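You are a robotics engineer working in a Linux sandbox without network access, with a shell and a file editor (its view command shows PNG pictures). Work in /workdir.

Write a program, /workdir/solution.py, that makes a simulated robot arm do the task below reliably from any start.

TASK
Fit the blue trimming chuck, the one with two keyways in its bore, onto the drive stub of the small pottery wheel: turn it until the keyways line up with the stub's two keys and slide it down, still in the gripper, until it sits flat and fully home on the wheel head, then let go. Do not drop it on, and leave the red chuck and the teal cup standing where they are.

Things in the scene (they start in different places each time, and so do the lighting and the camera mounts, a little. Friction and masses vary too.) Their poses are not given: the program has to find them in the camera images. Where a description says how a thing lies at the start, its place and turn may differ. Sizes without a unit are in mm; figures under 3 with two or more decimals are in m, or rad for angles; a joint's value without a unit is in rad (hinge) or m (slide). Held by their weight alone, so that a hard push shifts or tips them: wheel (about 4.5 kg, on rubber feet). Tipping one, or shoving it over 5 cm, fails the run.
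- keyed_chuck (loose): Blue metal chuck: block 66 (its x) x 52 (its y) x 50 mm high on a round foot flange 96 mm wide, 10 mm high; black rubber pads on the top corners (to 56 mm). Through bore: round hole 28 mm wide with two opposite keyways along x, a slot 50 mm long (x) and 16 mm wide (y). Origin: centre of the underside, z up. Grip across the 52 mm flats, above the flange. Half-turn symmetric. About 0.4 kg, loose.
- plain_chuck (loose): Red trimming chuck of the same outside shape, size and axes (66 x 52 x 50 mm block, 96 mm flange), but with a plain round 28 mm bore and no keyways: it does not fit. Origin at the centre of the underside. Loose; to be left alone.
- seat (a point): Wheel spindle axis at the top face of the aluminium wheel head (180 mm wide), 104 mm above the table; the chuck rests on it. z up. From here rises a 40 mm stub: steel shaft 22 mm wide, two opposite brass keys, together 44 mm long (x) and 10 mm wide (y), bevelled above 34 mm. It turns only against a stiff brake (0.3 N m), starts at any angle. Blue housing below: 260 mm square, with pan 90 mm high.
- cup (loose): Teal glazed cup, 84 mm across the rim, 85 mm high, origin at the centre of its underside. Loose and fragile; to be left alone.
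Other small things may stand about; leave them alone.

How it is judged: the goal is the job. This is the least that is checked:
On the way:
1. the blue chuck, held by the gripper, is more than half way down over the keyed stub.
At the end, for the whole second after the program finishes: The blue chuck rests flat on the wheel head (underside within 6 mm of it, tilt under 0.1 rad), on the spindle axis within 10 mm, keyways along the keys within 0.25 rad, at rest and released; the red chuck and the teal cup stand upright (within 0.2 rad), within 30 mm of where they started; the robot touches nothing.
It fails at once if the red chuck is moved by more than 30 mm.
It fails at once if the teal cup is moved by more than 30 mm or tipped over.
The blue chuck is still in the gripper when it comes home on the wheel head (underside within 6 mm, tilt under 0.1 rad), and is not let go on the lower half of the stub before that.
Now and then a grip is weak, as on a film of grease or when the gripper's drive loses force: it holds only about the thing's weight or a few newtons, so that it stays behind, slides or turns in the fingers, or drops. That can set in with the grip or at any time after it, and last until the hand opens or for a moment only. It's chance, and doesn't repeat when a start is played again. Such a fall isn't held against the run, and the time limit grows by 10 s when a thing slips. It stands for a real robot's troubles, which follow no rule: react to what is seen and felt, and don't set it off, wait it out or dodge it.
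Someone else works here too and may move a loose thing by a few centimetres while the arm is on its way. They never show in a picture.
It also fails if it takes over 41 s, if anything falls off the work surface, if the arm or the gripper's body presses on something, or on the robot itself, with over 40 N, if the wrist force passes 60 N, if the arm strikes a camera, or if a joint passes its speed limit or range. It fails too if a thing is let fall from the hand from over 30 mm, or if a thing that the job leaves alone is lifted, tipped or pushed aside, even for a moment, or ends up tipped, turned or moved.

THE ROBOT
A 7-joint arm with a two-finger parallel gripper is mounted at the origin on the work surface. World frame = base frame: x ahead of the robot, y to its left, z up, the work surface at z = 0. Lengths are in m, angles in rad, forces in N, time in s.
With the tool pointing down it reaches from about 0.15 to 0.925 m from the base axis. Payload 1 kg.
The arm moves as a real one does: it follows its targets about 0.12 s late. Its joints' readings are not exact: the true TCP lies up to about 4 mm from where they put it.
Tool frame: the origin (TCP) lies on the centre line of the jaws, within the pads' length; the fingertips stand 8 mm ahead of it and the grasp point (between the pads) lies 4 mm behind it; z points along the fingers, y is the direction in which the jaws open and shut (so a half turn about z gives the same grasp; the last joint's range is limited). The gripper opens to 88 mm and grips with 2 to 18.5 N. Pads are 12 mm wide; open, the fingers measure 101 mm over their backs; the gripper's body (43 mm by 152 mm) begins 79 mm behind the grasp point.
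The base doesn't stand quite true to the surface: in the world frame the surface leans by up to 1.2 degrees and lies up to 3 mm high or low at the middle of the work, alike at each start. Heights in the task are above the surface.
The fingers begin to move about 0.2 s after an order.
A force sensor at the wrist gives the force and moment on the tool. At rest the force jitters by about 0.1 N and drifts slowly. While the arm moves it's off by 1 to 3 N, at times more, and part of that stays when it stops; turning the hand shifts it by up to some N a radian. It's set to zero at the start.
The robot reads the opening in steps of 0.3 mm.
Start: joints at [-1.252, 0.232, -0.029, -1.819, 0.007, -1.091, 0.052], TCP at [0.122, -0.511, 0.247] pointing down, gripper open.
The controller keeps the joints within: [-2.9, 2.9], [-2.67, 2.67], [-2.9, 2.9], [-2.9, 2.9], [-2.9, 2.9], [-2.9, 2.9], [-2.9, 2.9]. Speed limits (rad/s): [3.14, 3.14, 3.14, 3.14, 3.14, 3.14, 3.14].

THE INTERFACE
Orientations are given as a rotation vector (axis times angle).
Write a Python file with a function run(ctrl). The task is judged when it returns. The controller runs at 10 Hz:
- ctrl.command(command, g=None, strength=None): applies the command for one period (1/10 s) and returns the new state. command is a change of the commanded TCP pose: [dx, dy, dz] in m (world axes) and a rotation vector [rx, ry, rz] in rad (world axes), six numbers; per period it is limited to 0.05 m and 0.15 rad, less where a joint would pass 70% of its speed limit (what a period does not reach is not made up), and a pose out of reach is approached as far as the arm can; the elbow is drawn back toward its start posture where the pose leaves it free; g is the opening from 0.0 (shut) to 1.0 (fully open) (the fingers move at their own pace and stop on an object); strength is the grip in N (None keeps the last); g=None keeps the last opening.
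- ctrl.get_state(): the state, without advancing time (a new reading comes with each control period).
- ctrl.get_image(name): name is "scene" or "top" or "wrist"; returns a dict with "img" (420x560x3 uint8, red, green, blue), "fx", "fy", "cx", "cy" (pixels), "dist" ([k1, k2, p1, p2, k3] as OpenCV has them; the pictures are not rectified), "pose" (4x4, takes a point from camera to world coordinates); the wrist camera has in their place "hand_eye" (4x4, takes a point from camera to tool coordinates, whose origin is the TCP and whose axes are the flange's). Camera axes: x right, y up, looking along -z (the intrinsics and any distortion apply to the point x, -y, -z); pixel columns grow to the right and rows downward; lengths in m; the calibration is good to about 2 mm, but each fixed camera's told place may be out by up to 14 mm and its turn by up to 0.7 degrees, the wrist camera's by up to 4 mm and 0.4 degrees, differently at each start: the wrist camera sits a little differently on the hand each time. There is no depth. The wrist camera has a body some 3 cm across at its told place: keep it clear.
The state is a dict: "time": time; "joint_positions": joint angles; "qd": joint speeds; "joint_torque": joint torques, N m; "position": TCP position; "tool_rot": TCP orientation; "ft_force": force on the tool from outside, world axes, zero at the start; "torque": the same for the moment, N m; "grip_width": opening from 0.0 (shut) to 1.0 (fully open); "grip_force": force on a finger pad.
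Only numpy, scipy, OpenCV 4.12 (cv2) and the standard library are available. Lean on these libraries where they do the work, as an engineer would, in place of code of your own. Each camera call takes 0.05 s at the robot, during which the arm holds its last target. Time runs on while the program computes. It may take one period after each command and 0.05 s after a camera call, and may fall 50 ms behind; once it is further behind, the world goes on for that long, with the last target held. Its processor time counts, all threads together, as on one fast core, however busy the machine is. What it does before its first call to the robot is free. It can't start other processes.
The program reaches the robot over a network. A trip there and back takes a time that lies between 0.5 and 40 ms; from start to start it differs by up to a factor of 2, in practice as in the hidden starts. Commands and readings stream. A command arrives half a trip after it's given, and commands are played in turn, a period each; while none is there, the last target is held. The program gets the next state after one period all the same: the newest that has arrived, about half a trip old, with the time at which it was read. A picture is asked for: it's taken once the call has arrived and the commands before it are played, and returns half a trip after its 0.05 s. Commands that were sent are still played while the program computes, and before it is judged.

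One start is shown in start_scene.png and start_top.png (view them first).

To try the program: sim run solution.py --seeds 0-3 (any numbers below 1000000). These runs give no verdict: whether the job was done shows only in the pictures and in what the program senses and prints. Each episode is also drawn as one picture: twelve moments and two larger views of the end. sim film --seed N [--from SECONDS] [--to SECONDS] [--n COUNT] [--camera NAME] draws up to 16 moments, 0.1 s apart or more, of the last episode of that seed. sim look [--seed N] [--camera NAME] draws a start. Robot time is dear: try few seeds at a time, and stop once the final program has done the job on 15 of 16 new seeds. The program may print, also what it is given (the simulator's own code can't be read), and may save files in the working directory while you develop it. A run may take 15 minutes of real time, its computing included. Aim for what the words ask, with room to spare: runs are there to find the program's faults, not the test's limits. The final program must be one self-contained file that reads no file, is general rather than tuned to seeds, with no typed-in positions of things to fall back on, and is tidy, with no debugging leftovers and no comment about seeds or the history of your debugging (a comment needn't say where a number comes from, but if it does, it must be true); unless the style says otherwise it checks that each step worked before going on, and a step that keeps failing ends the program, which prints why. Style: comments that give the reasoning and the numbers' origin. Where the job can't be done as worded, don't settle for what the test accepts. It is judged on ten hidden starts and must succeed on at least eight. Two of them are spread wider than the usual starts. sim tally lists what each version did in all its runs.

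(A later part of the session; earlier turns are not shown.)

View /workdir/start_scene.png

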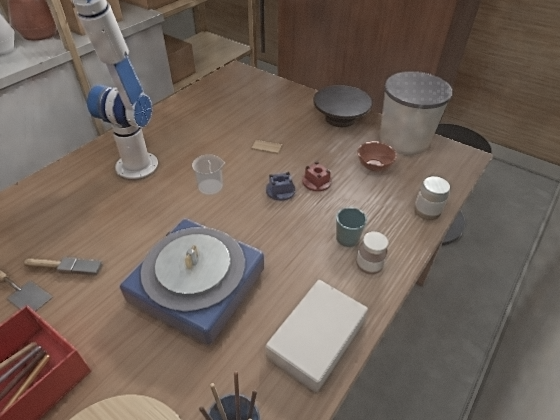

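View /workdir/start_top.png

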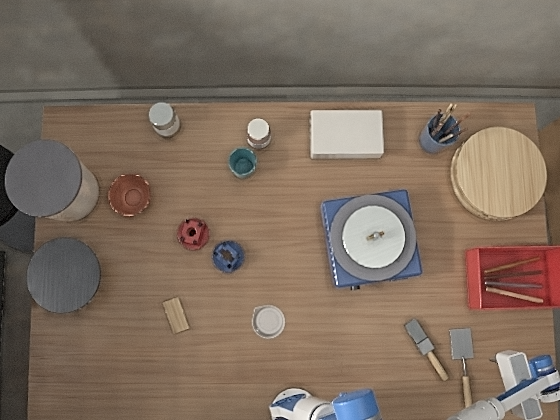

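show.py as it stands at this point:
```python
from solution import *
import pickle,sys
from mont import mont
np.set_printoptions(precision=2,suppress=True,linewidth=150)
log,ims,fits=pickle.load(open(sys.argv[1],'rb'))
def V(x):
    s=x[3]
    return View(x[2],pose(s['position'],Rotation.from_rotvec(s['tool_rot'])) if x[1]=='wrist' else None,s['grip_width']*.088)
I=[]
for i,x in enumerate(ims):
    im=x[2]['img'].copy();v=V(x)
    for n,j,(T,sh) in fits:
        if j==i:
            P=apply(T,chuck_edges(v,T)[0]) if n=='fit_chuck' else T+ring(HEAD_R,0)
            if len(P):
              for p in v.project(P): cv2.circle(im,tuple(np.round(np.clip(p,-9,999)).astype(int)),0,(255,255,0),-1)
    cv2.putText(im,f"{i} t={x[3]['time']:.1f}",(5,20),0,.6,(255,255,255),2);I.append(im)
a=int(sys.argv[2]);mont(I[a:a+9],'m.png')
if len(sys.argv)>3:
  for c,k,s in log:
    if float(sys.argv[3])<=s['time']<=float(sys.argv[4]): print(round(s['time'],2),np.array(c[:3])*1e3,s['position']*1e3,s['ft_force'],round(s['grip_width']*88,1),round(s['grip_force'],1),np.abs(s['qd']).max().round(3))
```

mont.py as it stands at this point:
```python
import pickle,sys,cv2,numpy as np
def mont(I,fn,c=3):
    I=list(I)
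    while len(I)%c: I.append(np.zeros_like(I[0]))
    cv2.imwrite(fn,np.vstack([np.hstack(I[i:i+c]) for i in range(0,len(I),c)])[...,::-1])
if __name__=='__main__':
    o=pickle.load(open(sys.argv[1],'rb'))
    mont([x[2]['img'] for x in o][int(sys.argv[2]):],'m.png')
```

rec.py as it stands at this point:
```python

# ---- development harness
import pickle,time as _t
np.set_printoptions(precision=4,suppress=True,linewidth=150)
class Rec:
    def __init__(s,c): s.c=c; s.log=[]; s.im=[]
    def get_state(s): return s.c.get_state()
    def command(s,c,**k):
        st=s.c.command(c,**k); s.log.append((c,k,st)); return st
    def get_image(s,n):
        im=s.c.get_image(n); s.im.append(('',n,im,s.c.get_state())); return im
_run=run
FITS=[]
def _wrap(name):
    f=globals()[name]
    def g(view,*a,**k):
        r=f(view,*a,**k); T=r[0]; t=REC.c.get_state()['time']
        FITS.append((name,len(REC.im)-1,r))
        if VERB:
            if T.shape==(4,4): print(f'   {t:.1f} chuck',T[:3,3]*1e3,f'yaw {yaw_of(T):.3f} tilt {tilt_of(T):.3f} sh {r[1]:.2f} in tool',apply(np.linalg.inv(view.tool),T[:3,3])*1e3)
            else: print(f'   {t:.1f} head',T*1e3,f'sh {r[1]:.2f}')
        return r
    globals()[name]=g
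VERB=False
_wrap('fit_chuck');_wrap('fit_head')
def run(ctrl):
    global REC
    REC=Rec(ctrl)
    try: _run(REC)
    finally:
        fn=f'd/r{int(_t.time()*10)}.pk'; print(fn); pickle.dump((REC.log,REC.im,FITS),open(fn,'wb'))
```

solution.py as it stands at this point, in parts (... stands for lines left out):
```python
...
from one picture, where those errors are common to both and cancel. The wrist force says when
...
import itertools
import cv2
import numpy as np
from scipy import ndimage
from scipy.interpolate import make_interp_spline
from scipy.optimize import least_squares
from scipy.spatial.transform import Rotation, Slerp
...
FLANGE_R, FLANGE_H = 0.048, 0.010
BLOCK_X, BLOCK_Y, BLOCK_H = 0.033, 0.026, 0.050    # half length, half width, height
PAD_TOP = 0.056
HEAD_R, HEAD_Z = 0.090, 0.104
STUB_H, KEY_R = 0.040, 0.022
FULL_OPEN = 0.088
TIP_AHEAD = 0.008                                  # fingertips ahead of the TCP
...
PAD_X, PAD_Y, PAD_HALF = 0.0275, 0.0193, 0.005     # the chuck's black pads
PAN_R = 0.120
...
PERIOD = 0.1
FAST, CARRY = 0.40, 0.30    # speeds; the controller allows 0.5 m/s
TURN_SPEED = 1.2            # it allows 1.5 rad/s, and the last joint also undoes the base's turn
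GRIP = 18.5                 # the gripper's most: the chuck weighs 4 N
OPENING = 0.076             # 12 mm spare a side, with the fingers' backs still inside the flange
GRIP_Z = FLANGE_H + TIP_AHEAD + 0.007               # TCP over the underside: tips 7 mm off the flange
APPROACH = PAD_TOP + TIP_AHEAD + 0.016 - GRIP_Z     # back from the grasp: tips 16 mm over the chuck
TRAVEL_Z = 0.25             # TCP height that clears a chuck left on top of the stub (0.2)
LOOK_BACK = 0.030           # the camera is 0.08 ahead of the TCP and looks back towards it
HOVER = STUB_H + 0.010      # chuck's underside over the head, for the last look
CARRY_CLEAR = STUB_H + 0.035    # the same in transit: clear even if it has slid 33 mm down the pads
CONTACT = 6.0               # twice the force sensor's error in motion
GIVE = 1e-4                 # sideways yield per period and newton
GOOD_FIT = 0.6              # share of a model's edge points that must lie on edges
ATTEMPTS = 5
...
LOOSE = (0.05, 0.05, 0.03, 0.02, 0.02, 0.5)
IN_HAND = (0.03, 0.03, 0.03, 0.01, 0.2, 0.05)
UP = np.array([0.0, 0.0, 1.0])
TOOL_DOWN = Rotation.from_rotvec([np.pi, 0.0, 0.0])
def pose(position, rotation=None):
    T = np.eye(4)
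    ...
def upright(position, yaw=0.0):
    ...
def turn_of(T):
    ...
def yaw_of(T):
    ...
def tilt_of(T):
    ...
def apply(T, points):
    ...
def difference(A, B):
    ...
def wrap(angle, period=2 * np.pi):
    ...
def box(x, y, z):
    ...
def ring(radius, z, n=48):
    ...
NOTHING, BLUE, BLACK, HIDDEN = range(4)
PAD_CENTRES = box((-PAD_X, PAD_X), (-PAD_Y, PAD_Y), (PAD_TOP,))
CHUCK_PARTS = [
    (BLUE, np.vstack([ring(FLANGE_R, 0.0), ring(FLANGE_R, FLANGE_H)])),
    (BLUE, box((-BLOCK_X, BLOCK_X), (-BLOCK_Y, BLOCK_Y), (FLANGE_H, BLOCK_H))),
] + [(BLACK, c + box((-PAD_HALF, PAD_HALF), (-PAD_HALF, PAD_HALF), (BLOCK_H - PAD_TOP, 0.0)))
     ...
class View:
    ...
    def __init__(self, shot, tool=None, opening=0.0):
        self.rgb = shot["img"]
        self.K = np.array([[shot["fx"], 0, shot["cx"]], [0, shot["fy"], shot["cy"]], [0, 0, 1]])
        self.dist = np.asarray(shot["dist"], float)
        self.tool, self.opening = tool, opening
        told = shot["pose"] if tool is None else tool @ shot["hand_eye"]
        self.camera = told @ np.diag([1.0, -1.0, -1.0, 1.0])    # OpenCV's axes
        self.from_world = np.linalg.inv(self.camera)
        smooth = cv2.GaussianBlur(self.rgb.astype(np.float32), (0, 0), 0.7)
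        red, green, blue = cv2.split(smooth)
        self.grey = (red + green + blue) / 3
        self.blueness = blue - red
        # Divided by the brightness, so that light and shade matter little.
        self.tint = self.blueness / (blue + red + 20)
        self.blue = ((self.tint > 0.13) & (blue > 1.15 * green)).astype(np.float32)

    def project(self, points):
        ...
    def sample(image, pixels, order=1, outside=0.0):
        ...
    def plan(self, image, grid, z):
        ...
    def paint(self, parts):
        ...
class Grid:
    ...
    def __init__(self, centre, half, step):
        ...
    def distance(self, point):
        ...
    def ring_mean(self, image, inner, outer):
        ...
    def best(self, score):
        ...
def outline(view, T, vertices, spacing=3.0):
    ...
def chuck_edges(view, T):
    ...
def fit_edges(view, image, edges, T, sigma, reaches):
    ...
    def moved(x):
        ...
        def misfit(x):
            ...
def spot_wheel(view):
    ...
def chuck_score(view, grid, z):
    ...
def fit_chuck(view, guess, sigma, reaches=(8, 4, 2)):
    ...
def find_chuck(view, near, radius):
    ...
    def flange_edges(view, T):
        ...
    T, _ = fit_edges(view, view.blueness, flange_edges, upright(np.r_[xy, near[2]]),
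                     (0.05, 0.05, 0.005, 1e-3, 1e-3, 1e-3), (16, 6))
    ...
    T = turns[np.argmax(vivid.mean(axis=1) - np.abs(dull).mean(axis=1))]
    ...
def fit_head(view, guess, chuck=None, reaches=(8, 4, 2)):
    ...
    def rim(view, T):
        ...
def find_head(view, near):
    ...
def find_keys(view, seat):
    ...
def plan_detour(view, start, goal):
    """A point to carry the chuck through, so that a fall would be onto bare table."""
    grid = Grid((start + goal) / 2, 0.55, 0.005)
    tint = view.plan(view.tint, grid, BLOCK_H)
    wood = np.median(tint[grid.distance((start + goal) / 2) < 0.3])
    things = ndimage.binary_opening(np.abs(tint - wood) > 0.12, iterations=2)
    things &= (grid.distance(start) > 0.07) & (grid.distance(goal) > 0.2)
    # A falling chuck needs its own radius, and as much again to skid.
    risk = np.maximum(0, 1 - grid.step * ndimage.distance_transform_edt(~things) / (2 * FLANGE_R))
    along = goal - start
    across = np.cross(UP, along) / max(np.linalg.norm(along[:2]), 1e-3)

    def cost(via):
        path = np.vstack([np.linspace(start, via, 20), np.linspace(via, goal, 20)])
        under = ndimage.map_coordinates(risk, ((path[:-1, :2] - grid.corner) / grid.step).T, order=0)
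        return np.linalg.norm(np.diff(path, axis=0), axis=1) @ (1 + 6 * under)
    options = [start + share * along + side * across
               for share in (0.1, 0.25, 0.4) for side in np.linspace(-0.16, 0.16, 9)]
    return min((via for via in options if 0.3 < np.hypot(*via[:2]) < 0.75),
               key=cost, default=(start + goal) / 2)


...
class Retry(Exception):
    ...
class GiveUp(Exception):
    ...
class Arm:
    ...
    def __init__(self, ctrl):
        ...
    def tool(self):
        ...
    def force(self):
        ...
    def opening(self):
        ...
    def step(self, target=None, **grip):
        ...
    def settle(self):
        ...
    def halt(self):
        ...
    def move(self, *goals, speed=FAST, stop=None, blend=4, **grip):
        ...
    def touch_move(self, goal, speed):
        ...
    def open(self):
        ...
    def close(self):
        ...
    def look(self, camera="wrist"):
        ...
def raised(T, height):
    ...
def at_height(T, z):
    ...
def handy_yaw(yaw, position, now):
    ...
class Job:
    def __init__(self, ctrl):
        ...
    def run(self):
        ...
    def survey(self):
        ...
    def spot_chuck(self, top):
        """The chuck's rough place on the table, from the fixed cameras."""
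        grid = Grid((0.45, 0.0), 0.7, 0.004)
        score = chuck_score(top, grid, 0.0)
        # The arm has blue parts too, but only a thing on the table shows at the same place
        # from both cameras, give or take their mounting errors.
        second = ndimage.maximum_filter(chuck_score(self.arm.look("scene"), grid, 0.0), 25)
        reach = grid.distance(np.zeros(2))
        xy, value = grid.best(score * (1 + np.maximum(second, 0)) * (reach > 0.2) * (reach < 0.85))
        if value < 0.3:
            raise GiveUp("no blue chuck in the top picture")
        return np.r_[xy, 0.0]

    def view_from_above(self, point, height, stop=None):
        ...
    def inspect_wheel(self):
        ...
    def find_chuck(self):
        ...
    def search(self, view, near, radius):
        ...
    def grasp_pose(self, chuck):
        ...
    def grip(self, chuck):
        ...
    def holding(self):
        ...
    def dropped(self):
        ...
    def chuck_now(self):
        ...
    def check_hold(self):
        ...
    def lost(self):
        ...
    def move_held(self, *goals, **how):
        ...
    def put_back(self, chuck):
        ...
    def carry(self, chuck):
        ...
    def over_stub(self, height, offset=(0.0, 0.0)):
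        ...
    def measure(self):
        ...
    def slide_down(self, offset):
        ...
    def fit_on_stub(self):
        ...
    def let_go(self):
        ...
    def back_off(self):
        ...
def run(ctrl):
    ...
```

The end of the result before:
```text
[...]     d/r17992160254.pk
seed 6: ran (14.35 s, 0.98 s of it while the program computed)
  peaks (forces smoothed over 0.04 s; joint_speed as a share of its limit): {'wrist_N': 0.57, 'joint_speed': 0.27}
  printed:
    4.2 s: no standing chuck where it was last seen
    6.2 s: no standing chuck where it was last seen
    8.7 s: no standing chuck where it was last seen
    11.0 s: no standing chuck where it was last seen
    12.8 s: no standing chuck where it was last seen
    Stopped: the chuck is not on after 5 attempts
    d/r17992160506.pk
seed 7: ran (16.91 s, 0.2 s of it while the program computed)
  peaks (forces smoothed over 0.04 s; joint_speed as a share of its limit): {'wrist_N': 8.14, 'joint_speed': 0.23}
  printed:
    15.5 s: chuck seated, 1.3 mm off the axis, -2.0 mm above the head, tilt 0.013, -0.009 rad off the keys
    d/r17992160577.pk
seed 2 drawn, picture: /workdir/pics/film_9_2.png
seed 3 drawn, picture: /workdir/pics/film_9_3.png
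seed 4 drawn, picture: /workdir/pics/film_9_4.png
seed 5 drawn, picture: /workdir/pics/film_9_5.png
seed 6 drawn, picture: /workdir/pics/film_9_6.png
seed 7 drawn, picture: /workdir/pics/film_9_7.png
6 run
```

```bash
cd /workdir; python3 show.py d/r17992160506.pk 0
```

View /workdir/m.png

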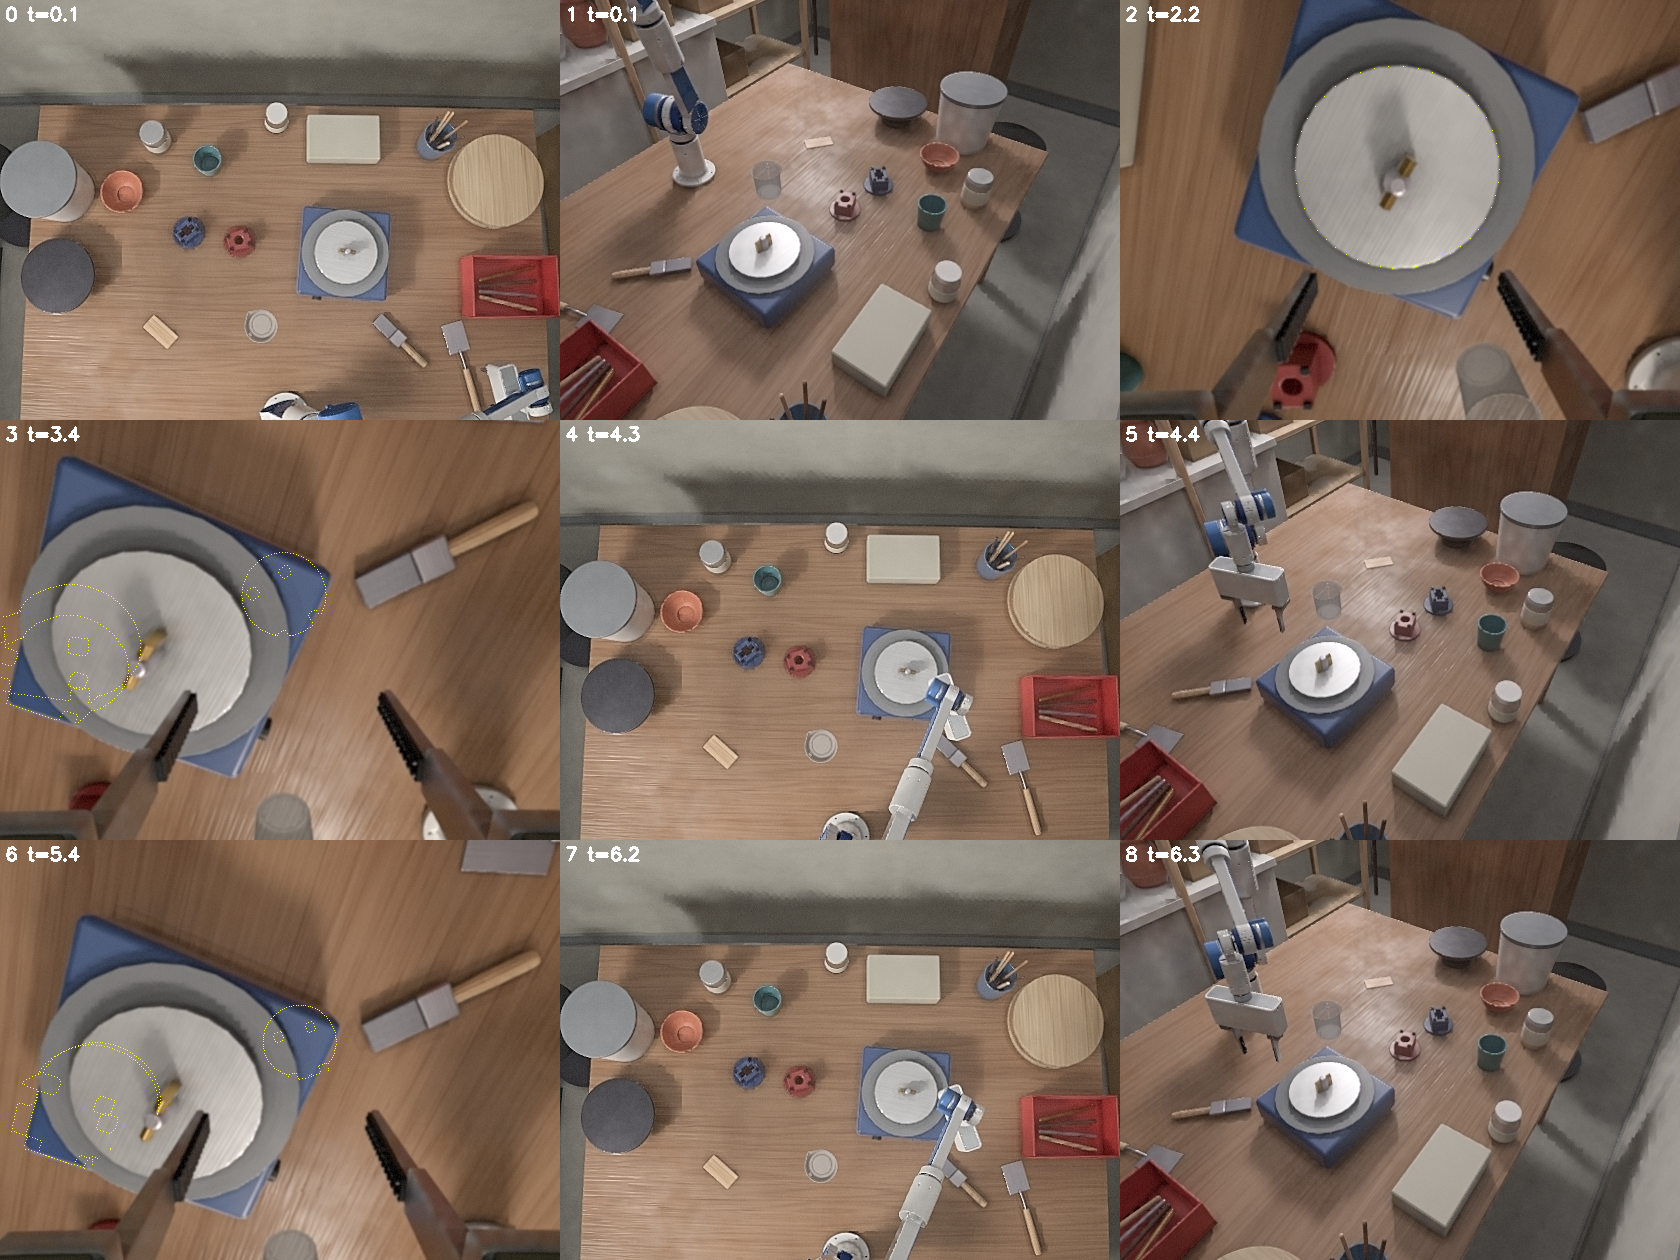

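```bash
cd /workdir; mkdir -p L; for s in $(seq 100 129); do for c in top scene; do f=$(sim look --seed $s --camera $c | awk '{print $2}'); mv $f L/${c}_$s.png; done; done; python3 -c "
from mont import *
mont([cv2.resize(cv2.imread(f'L/top_{s}.png')[80:400,:,::-1],None,fx=.65,fy=.65,interpolation=cv2.INTER_AREA) for s in range(100,130)],'m.png',5)"
```

View /workdir/m.png

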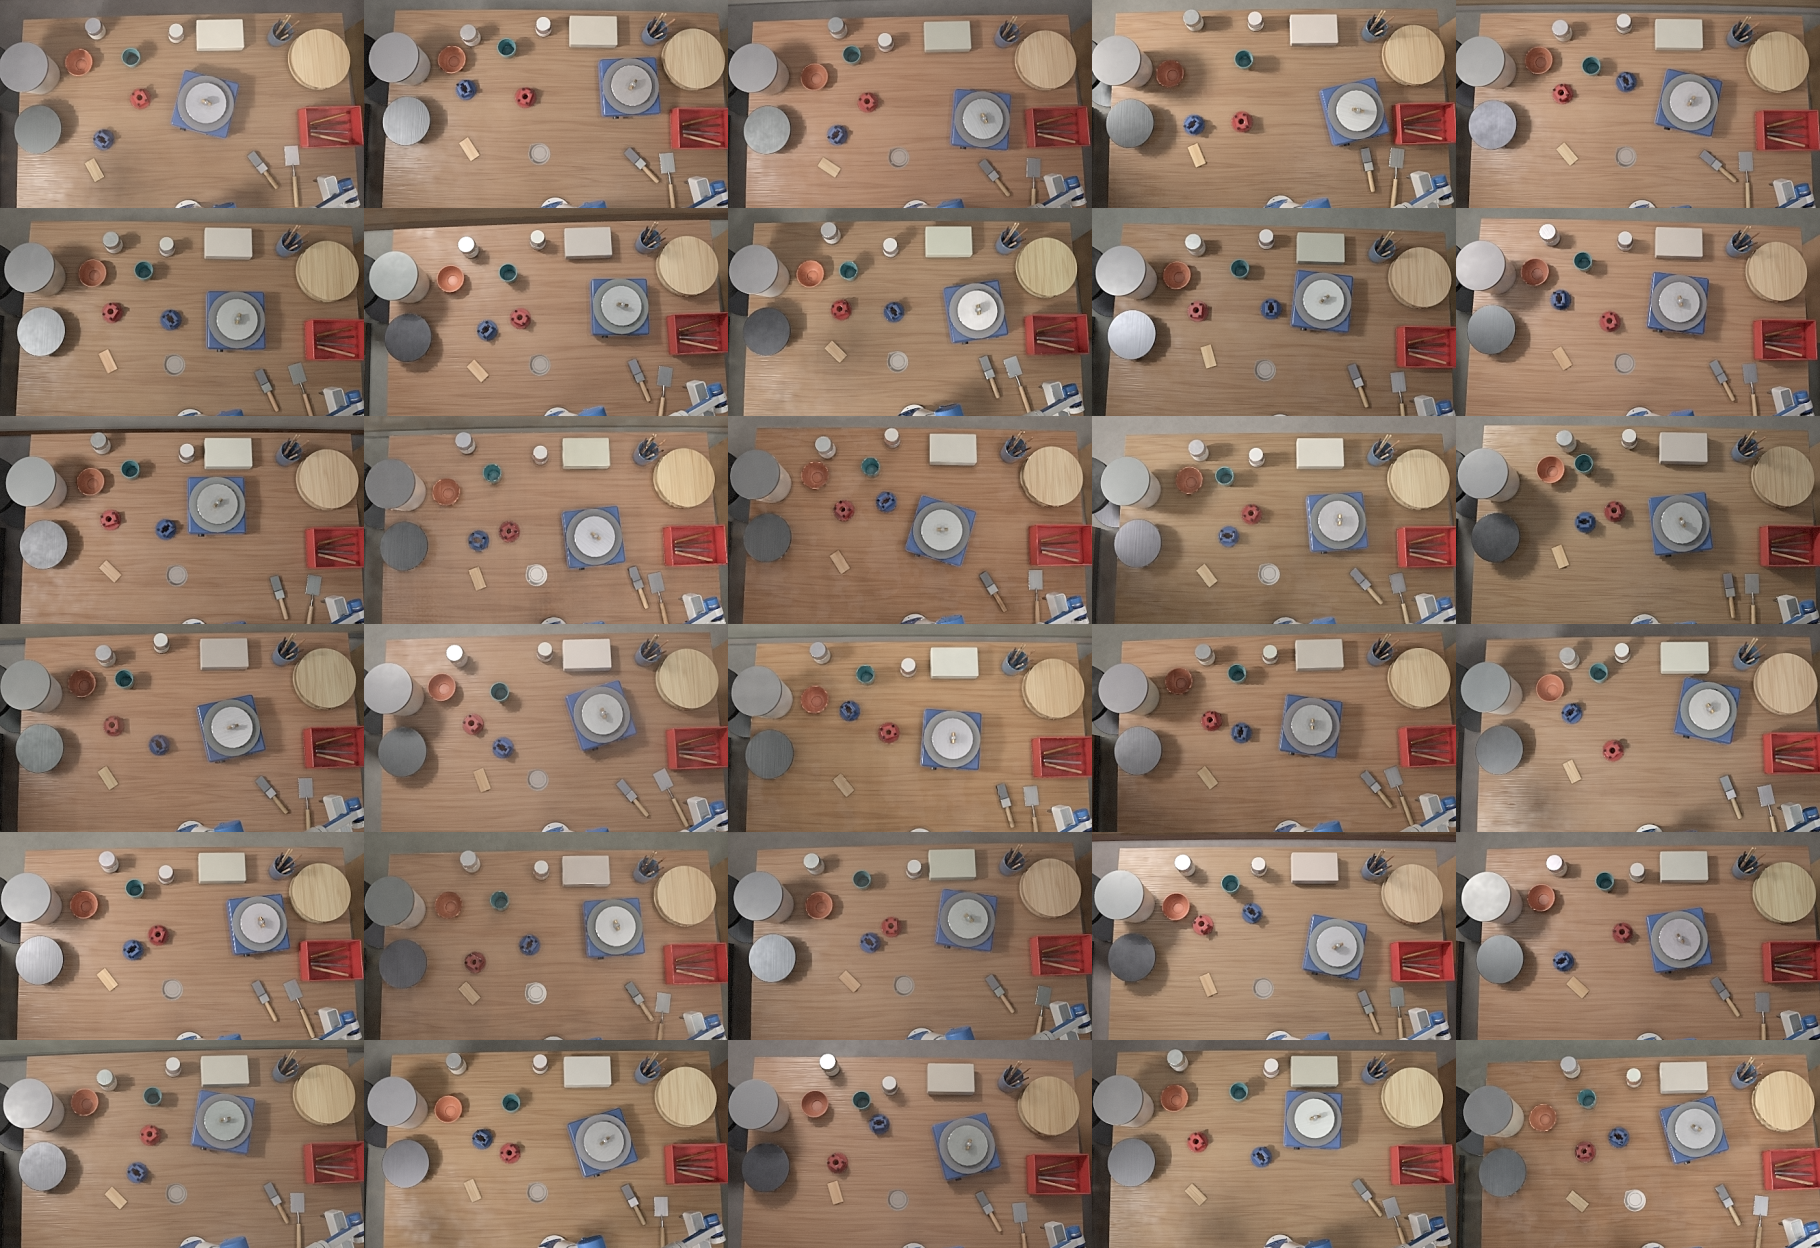

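```bash
cd /workdir; python3 - <<'E'
s=open('solution.py').read()
s=s.replace("self.blue = ((self.tint > 0.13) & (blue > 1.15 * green)).astype(np.float32)","""# 0 for grey, wood and teal, 1 for the blue paint even where glare dulls it.
        self.blue = np.clip(((blue - np.maximum(red, green)) / (blue + 20) - 0.04) / 0.08, 0, 1)""")
open('solution.py','w').write(s)
E
cat > t2.py <<'E'
from solution import *
import pickle,glob
from mont import mont
o=pickle.load(open('d/probe.pk','rb'))
S=[]
for s in range(100,130):
    S.append([View(dict(o[c],img=cv2.imread(f'L/{c}_{s}.png')[...,::-1].copy())) for c in ('top','scene')])
for f in sorted(glob.glob('d/r*.pk')):
    ims=pickle.load(open(f,'rb'))[1];S.append([View(ims[0][2]),View(ims[1][2])])
I=[]
for top,sc in S:
    W,val=spot_wheel(top)
    g=Grid((.45,0),.7,.004)
    grey = top.plan((np.abs(top.tint) < 0.09).astype(np.float32), g, HEAD_Z)
    blue = top.plan(top.blue, g, HEAD_Z - 0.03)
    w2 = g.best(g.ring_mean(grey, 0.03, PAN_R - 0.01) ** 2 * g.ring_mean(blue, PAN_R, 0.16)*(g.distance(W)>.1))
    a=chuck_score(top,g,0); b=ndimage.maximum_filter(chuck_score(sc,g,0),25);r=g.distance(np.zeros(2))
    sc_=a*(1+np.maximum(b,0))*(r>.2)*(r<.85)
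    m=g.distance(W)>.18
    C,v=g.best(sc_*m);C2,v2=g.best(sc_*m*(g.distance(C)>.08));_,v3=g.best(sc_*~m)
    via=plan_detour(top,np.r_[C,.18],np.r_[W[:2],.18])
    print(W.round(2),f'{val:.2f} {w2[1]:.2f} |',C.round(2),f'{v:.2f} 2nd',C2.round(2),f'{v2:.2f} wheel {v3:.2f} d {np.linalg.norm(C-W[:2]):.2f}')
    im=top.rgb.copy();cv2.polylines(im,[top.project(np.array([[*C,.05],[*via[:2],.05],[*W[:2],.05]])).astype(int)],False,(0,255,0),2);I.append(im[100:360,80:480])
mont(I[:30],'m.png',5)
E
python3 t2.py
```

View /workdir/m.png

```text
[ 0.49 -0.05  0.1 ] 0.36 0.02 | [0.34 0.42] 1.42 2nd [ 0.58 -0.21] 0.48 wheel 0.73 d 0.49
[ 0.57 -0.33  0.1 ] 0.44 0.05 | [0.58 0.43] 1.81 2nd [ 0.69 -0.46] 0.51 wheel 0.77 d 0.76
[ 0.42 -0.27  0.1 ] 0.39 0.03 | [0.37 0.39] 1.48 2nd [ 0.54 -0.41] 0.46 wheel 0.75 d 0.66
[ 0.45 -0.31  0.1 ] 0.44 0.03 | [0.41 0.42] 1.75 2nd [ 0.61 -0.4 ] 0.49 wheel 0.78 d 0.74
[ 0.5  -0.18  0.1 ] 0.39 0.03 | [0.61 0.1 ] 1.91 2nd [ 0.58 -0.34] 0.48 wheel 0.75 d 0.30
[ 0.45 -0.19  0.1 ] 0.39 0.03 | [0.47 0.1 ] 1.79 2nd [ 0.58 -0.32] 0.48 wheel 0.77 d 0.29
[ 0.51 -0.28  0.1 ] 0.39 0.03 | [0.42 0.32] 1.74 2nd [ 0.65 -0.41] 0.47 wheel 0.73 d 0.61
[ 0.49 -0.25  0.1 ] 0.40 0.03 | [0.5  0.13] 1.68 2nd [ 0.11 -0.67] 0.50 wheel 0.71 d 0.38
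[ 0.54 -0.17  0.1 ] 0.41 0.05 | [0.52 0.06] 1.93 2nd [ 0.65 -0.31] 0.49 wheel 0.76 d 0.23
[ 0.53 -0.13  0.1 ] 0.38 0.03 | [0.57 0.41] 1.79 2nd [ 0.64 -0.28] 0.46 wheel 0.77 d 0.54
[ 0.56 -0.11  0.1 ] 0.40 0.05 | [0.46 0.13] 1.75 2nd [ 0.69 -0.23] 0.50 wheel 0.79 d 0.26
[ 0.41 -0.16  0.1 ] 0.38 0.02 | [0.41 0.36] 1.72 2nd [ 0.54 -0.29] 0.43 wheel 0.78 d 0.52
[ 0.45 -0.09  0.1 ] 0.38 0.03 | [0.59 0.16] 1.90 2nd [ 0.09 -0.66] 0.39 wheel 0.77 d 0.29
[ 0.48 -0.23  0.1 ] 0.39 0.03 | [0.43 0.26] 1.83 2nd [ 0.62 -0.35] 0.49 wheel 0.75 d 0.50
[ 0.47 -0.14  0.1 ] 0.41 0.02 | [0.49 0.3 ] 1.90 2nd [ 0.6  -0.27] 0.50 wheel 0.81 d 0.44
[ 0.49 -0.17  0.1 ] 0.35 0.03 | [0.43 0.16] 1.02 2nd [ 0.63 -0.28] 0.48 wheel 0.76 d 0.33
[ 0.55 -0.2   0.1 ] 0.38 0.04 | [0.41 0.25] 1.83 2nd [ 0.69 -0.3 ] 0.47 wheel 0.75 d 0.47
[ 0.44 -0.13  0.1 ] 0.35 0.02 | [0.59 0.33] 1.65 2nd [ 0.55 -0.28] 0.46 wheel 0.75 d 0.49
[ 0.5  -0.12  0.1 ] 0.36 0.02 | [0.48 0.2 ] 1.70 2nd [ 0.03 -0.2 ] 0.56 wheel 0.78 d 0.32
[ 0.57 -0.27  0.1 ] 0.42 0.05 | [0.58 0.36] 1.80 2nd [ 0.68 -0.41] 0.51 wheel 0.79 d 0.63
[ 0.54 -0.3   0.1 ] 0.42 0.04 | [0.44 0.28] 1.83 2nd [ 0.69 -0.41] 0.47 wheel 0.77 d 0.59
[ 0.53 -0.26  0.1 ] 0.36 0.03 | [0.46 0.13] 1.73 2nd [ 0.67 -0.38] 0.48 wheel 0.78 d 0.39
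[ 0.57 -0.21  0.1 ] 0.38 0.04 | [0.47 0.24] 1.64 2nd [ 0.67 -0.35] 0.47 wheel 0.72 d 0.46
[ 0.44 -0.22  0.1 ] 0.39 0.02 | [0.61 0.15] 1.88 2nd [ 0.55 -0.37] 0.44 wheel 0.75 d 0.41
[ 0.47 -0.13  0.1 ] 0.40 0.02 | [0.39 0.4 ] 1.72 2nd [ 0.63 -0.22] 0.48 wheel 0.81 d 0.54
[ 0.59 -0.14  0.1 ] 0.38 0.06 | [0.37 0.26] 1.67 2nd [ 0.7  -0.29] 0.49 wheel 0.74 d 0.46
[ 0.5 -0.2  0.1] 0.38 0.03 | [0.53 0.35] 1.25 2nd [ 0.11 -0.66] 0.39 wheel 0.74 d 0.55
[ 0.48 -0.2   0.1 ] 0.39 0.03 | [0.6 0.2] 1.59 2nd [ 0.63 -0.31] 0.43 wheel 0.74 d 0.42
[ 0.61 -0.13  0.1 ] 0.42 0.07 | [0.44 0.11] 1.80 2nd [ 0.73 -0.27] 0.46 wheel 0.78 d 0.29
[ 0.56 -0.2   0.1 ] 0.40 0.06 | [0.53 0.14] 1.88 2nd [ 0.72 -0.29] 0.48 wheel 0.76 d 0.34
[ 0.52 -0.18  0.1 ] 0.41 0.03 | [0.41 0.28] 1.90 2nd [ 0.68 -0.26] 0.44 wheel 0.76 d 0.48
[ 0.53 -0.28  0.1 ] 0.43 0.04 | [0.46 0.11] 1.89 2nd [ 0.61 -0.44] 0.48 wheel 0.74 d 0.40
[ 0.4  -0.34  0.1 ] 0.42 0.04 | [0.51 0.26] 1.84 2nd [ 0.01 -0.2 ] 0.70 wheel 0.80 d 0.61
[ 0.47 -0.24  0.1 ] 0.43 0.03 | [0.51 0.24] 1.95 2nd [ 0.02 -0.2 ] 0.58 wheel 0.78 d 0.48
[ 0.53 -0.19  0.1 ] 0.39 0.03 | [0.55 0.45] 1.79 2nd [ 0.04 -0.2 ] 0.70 wheel 0.75 d 0.64
[ 0.47 -0.17  0.1 ] 0.35 0.02 | [0.53 0.29] 1.13 2nd [ 0.6 -0.3] 0.47 wheel 0.73 d 0.47
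[ 0.55 -0.08  0.1 ] 0.41 0.03 | [0.4  0.28] 1.85 2nd [ 0.04 -0.2 ] 0.56 wheel 0.80 d 0.39
```

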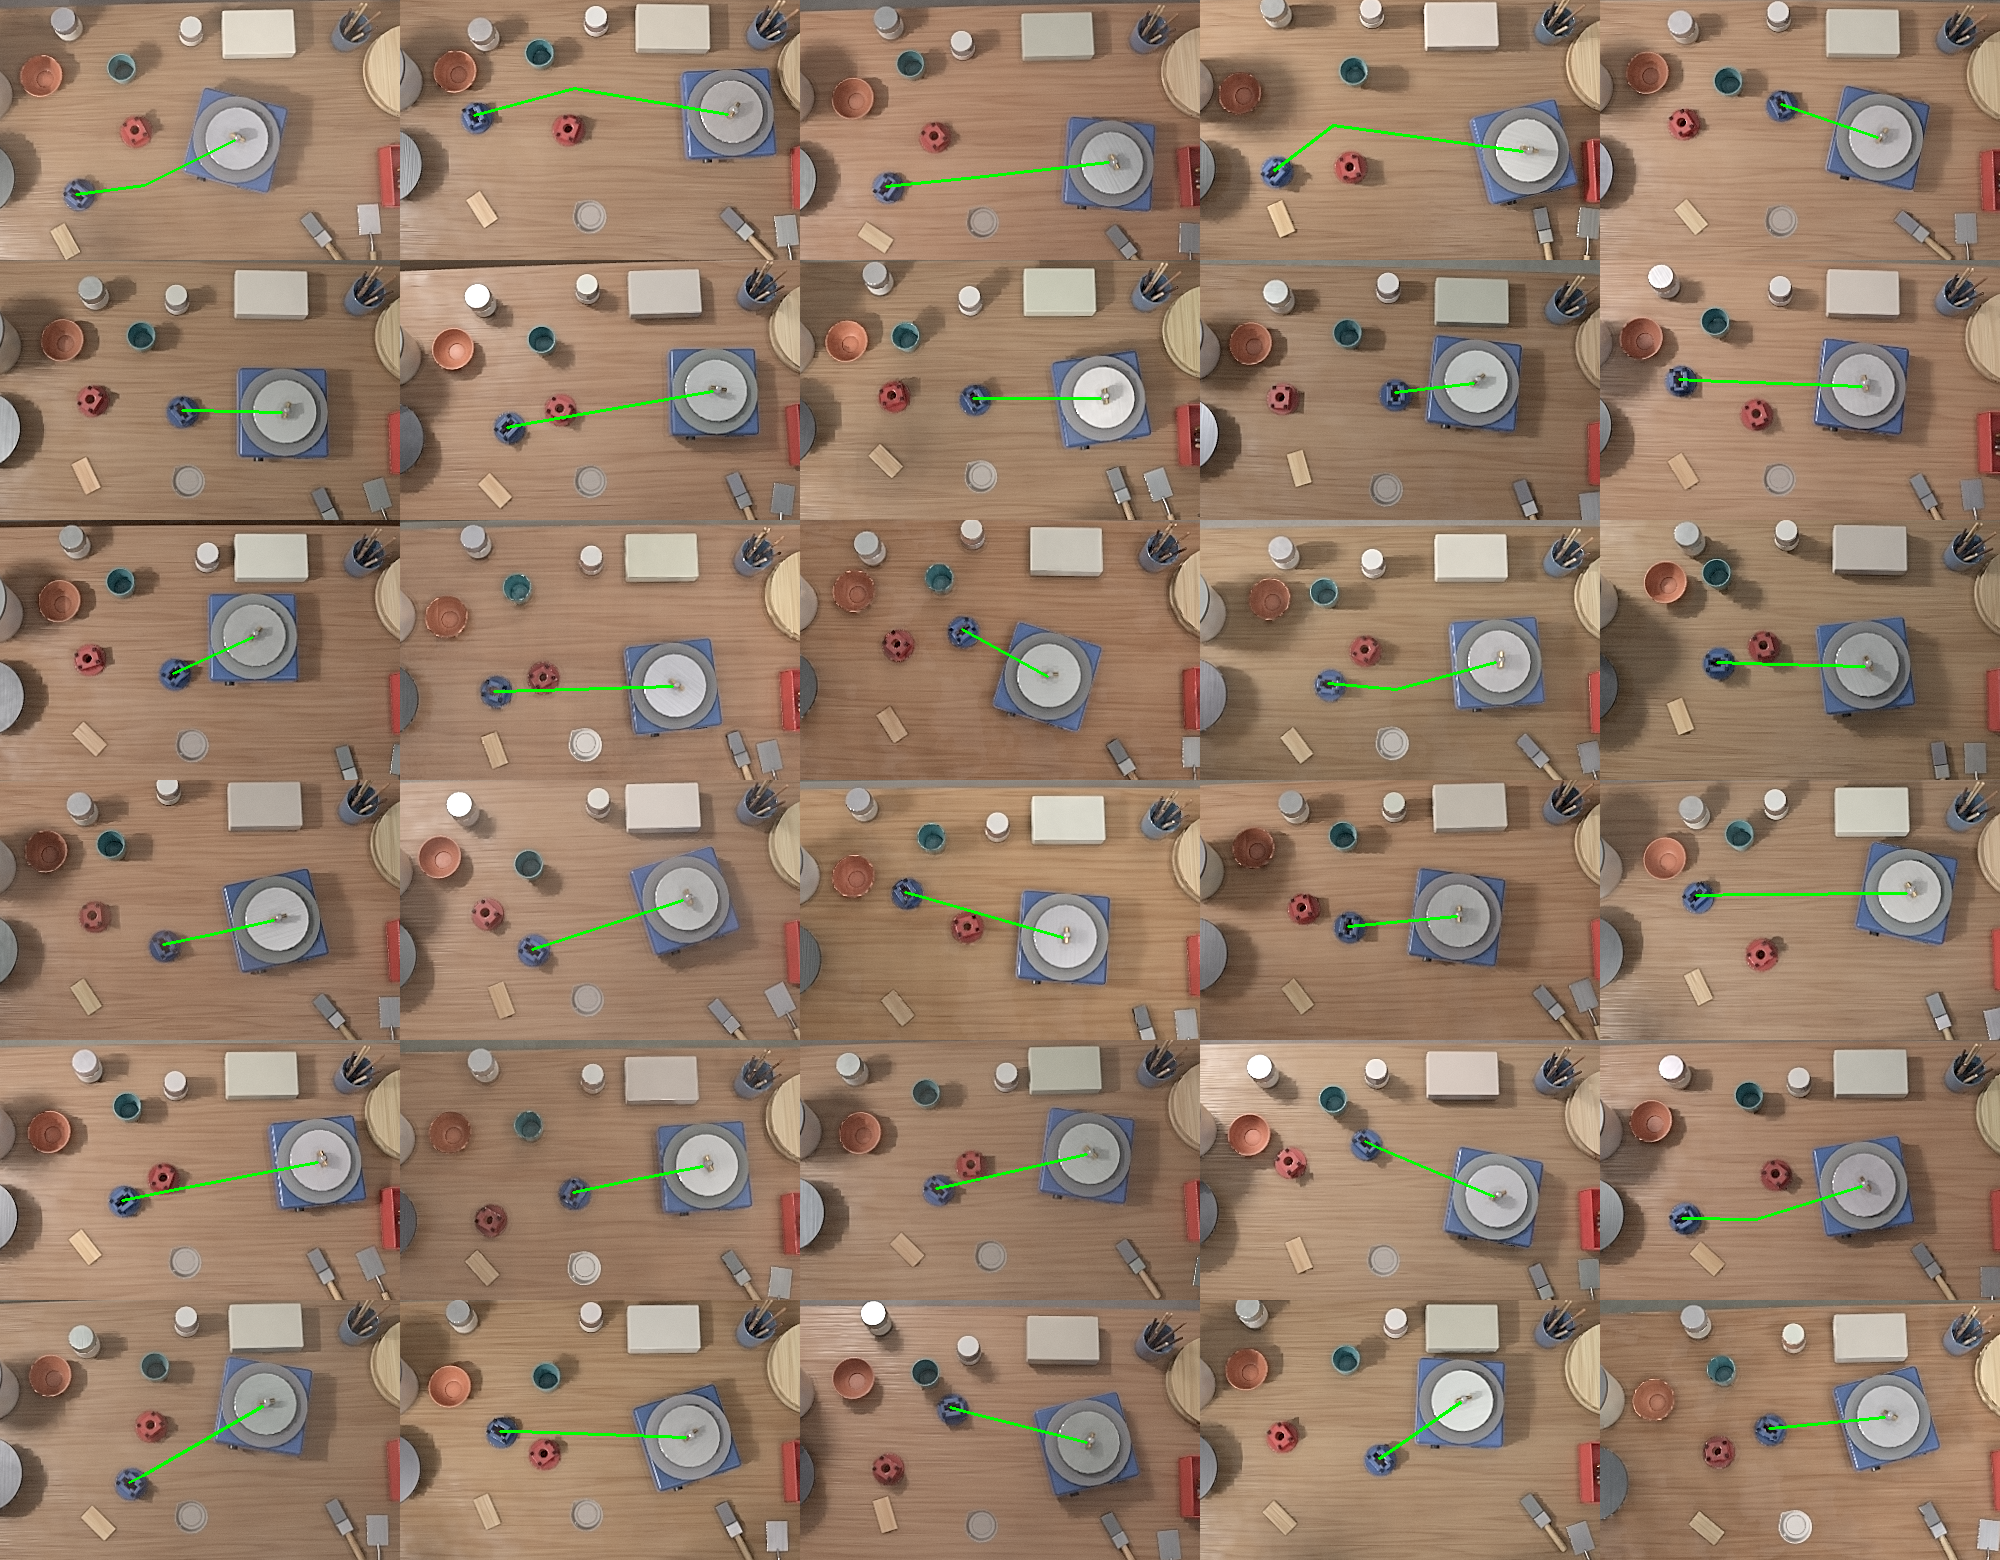

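```bash
cd /workdir; python3 - <<'E'
s=open('solution.py').read()
s=s.replace('''    tint = view.plan(view.tint, grid, BLOCK_H)
    wood = np.median(tint[grid.distance((start + goal) / 2) < 0.3])
    things = ndimage.binary_opening(np.abs(tint - wood) > 0.12, iterations=2)
''','''    colour = cv2.blur(view.plan(view.rgb, grid, BLOCK_H), (3, 3)) + 5.0
    colour /= colour.sum(axis=2, keepdims=True)    # leaves out the shadows
    wood = np.median(colour[grid.distance((start + goal) / 2) < 0.3], axis=0)
    things = ndimage.binary_opening(np.linalg.norm(colour - wood, axis=2) > 0.06, iterations=2)
''').replace("(1 + 6 * under)","(1 + 10 * under)")
s=s.replace('''        xy, value = grid.best(score * (1 + np.maximum(second, 0)) * (reach > 0.2) * (reach < 0.85))
''','''        # The housing's blue corners reach 0.18 from the wheel's axis.
        possible = (reach > 0.22) & (reach < 0.85) & (grid.distance(self.seat) > 0.18)
        xy, value = grid.best(score * (1 + np.maximum(second, 0)) * possible)
''')
open('solution.py','w').write(s)
r=open('rec.py').read()
r=r.replace('''        st=s.c.command(c,**k);''','''        st=s.c.get_state()
        if FAULT and JOB and JOB[0].held is not None and s.n==0:
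            J=JOB[0]; p=J.chuck_now()[:3,3]; d=np.linalg.norm((p-J.seat)[:2]); h=p[2]-J.seat[2]
            if eval(FAULT[1]): s.n=1; print('   INJECT',FAULT,st['time'])
        if s.n:
            s.n+=1
            if FAULT[0]=='open':
                if s.n<5: k=dict(g=0.68)
                elif s.n==5: k=k or dict(g=0.0)
            elif s.n==2: k=dict(k,strength=FAULT[0])
        st=s.c.command(c,**k);''').replace("s.im=[]","s.im=[]; s.n=0")
r=r.replace("VERB=False","""VERB=False
JOB=[]
_init=Job.__init__
def _i(s,c): _init(s,c); JOB[:]=[s]
Job.__init__=_i""")
open('rec.py','w').write(r)
E
cat > go.sh <<'E'
#!/bin/bash
# go.sh seed fault
f=dev_$1.py; (cat solution.py rec.py; echo "FAULT=${2:-None}"; echo "VERB=${3:-False}") > $f; sim run $f --seeds $1; rm $f
E
chmod +x go.sh; python3 t2.py >/dev/null
./go.sh 6 "(2.0,'p[2]>0.05')"; ./go.sh 8 "('open','d<0.42 and h>0.05')"; ./go.sh 9 "('open','d<0.24 and h>0.05')";  ./go.sh 10 "('open','d<0.13 and h>0.05')"; ./go.sh 11 "('open','d<0.01 and h<0.06')"
```

View /workdir/m.png

```text
seed 6: ran (26.43 s, 0.96 s of it while the program computed)
  peaks (forces smoothed over 0.04 s; joint_speed as a share of its limit): {'wrist_N': 6.7, 'joint_speed': 0.32}
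  printed:
       INJECT (2.0, 'p[2]>0.05') 9.025
    9.7 s: the chuck slipped out of the hand
    24.9 s: chuck seated, 0.9 mm off the axis, -2.4 mm above the head, tilt 0.011, -0.004 rad off the keys
    d/r17992164196.pk
seed 6 drawn, picture: /workdir/pics/film_10_6.png
1 run
seed 8: ran (26.75 s, 0.6 s of it while the program computed)
  peaks (forces smoothed over 0.04 s; joint_speed as a share of its limit): {'wrist_N': 9.11, 'joint_speed': 0.33}; upsets: ['keyed_chuck was moved 16 mm at 4.6 s']
  printed:
       INJECT ('open', 'd<0.42 and h>0.05') 10.1583
    11.1 s: the chuck slipped out of the hand
    25.3 s: chuck seated, 0.2 mm off the axis, -3.0 mm above the head, tilt 0.010, -0.004 rad off the keys
    d/r17992164705.pk
seed 8 drawn, picture: /workdir/pics/film_11_8.png
1 run
seed 9: ran (25.56 s, 0.95 s of it while the program computed)
  peaks (forces smoothed over 0.04 s; joint_speed as a share of its limit): {'wrist_N': 4.46, 'joint_speed': 0.36}; upsets: ['keyed_chuck was moved 22 mm at 5.3 s']
  printed:
       INJECT ('open', 'd<0.24 and h>0.05') 12.1
    13.2 s: the chuck slipped out of the hand
    16.6 s: no standing chuck where it was last seen
    18.7 s: no standing chuck where it was last seen
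    20.6 s: no standing chuck where it was last seen
    23.9 s: no standing chuck where it was last seen
    Stopped: the chuck is not on after 5 attempts
    d/r17992165258.pk
seed 9 drawn, picture: /workdir/pics/film_12_9.png
1 run
seed 10: ran (21.46 s, 0.8 s of it while the program computed)
  peaks (forces smoothed over 0.04 s; joint_speed as a share of its limit): {'wrist_N': 3.8, 'joint_speed': 0.29}
  printed:
       INJECT ('open', 'd<0.13 and h>0.05') 9.9333
    10.6 s: the chuck slipped out of the hand
    13.8 s: no standing chuck where it was last seen
    16.1 s: no standing chuck where it was last seen
    17.9 s: no standing chuck where it was last seen
    19.9 s: no standing chuck where it was last seen
    Stopped: the chuck is not on after 5 attempts
    d/r17992165681.pk
seed 10 drawn, picture: /workdir/pics/film_13_10.png
1 run
seed 11: ran (25.41 s, 0.6 s of it while the program computed)
  peaks (forces smoothed over 0.04 s; joint_speed as a share of its limit): {'wrist_N': 11.82, 'joint_speed': 0.29}
  printed:
       INJECT ('open', 'd<0.01 and h<0.06') 11.5417
    12.3 s: the chuck slipped out of the hand
    23.9 s: chuck seated, 2.3 mm off the axis, -1.5 mm above the head, tilt 0.011, 0.005 rad off the keys
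    d/r17992166161.pk
seed 11 drawn, picture: /workdir/pics/film_14_11.png
1 run
```

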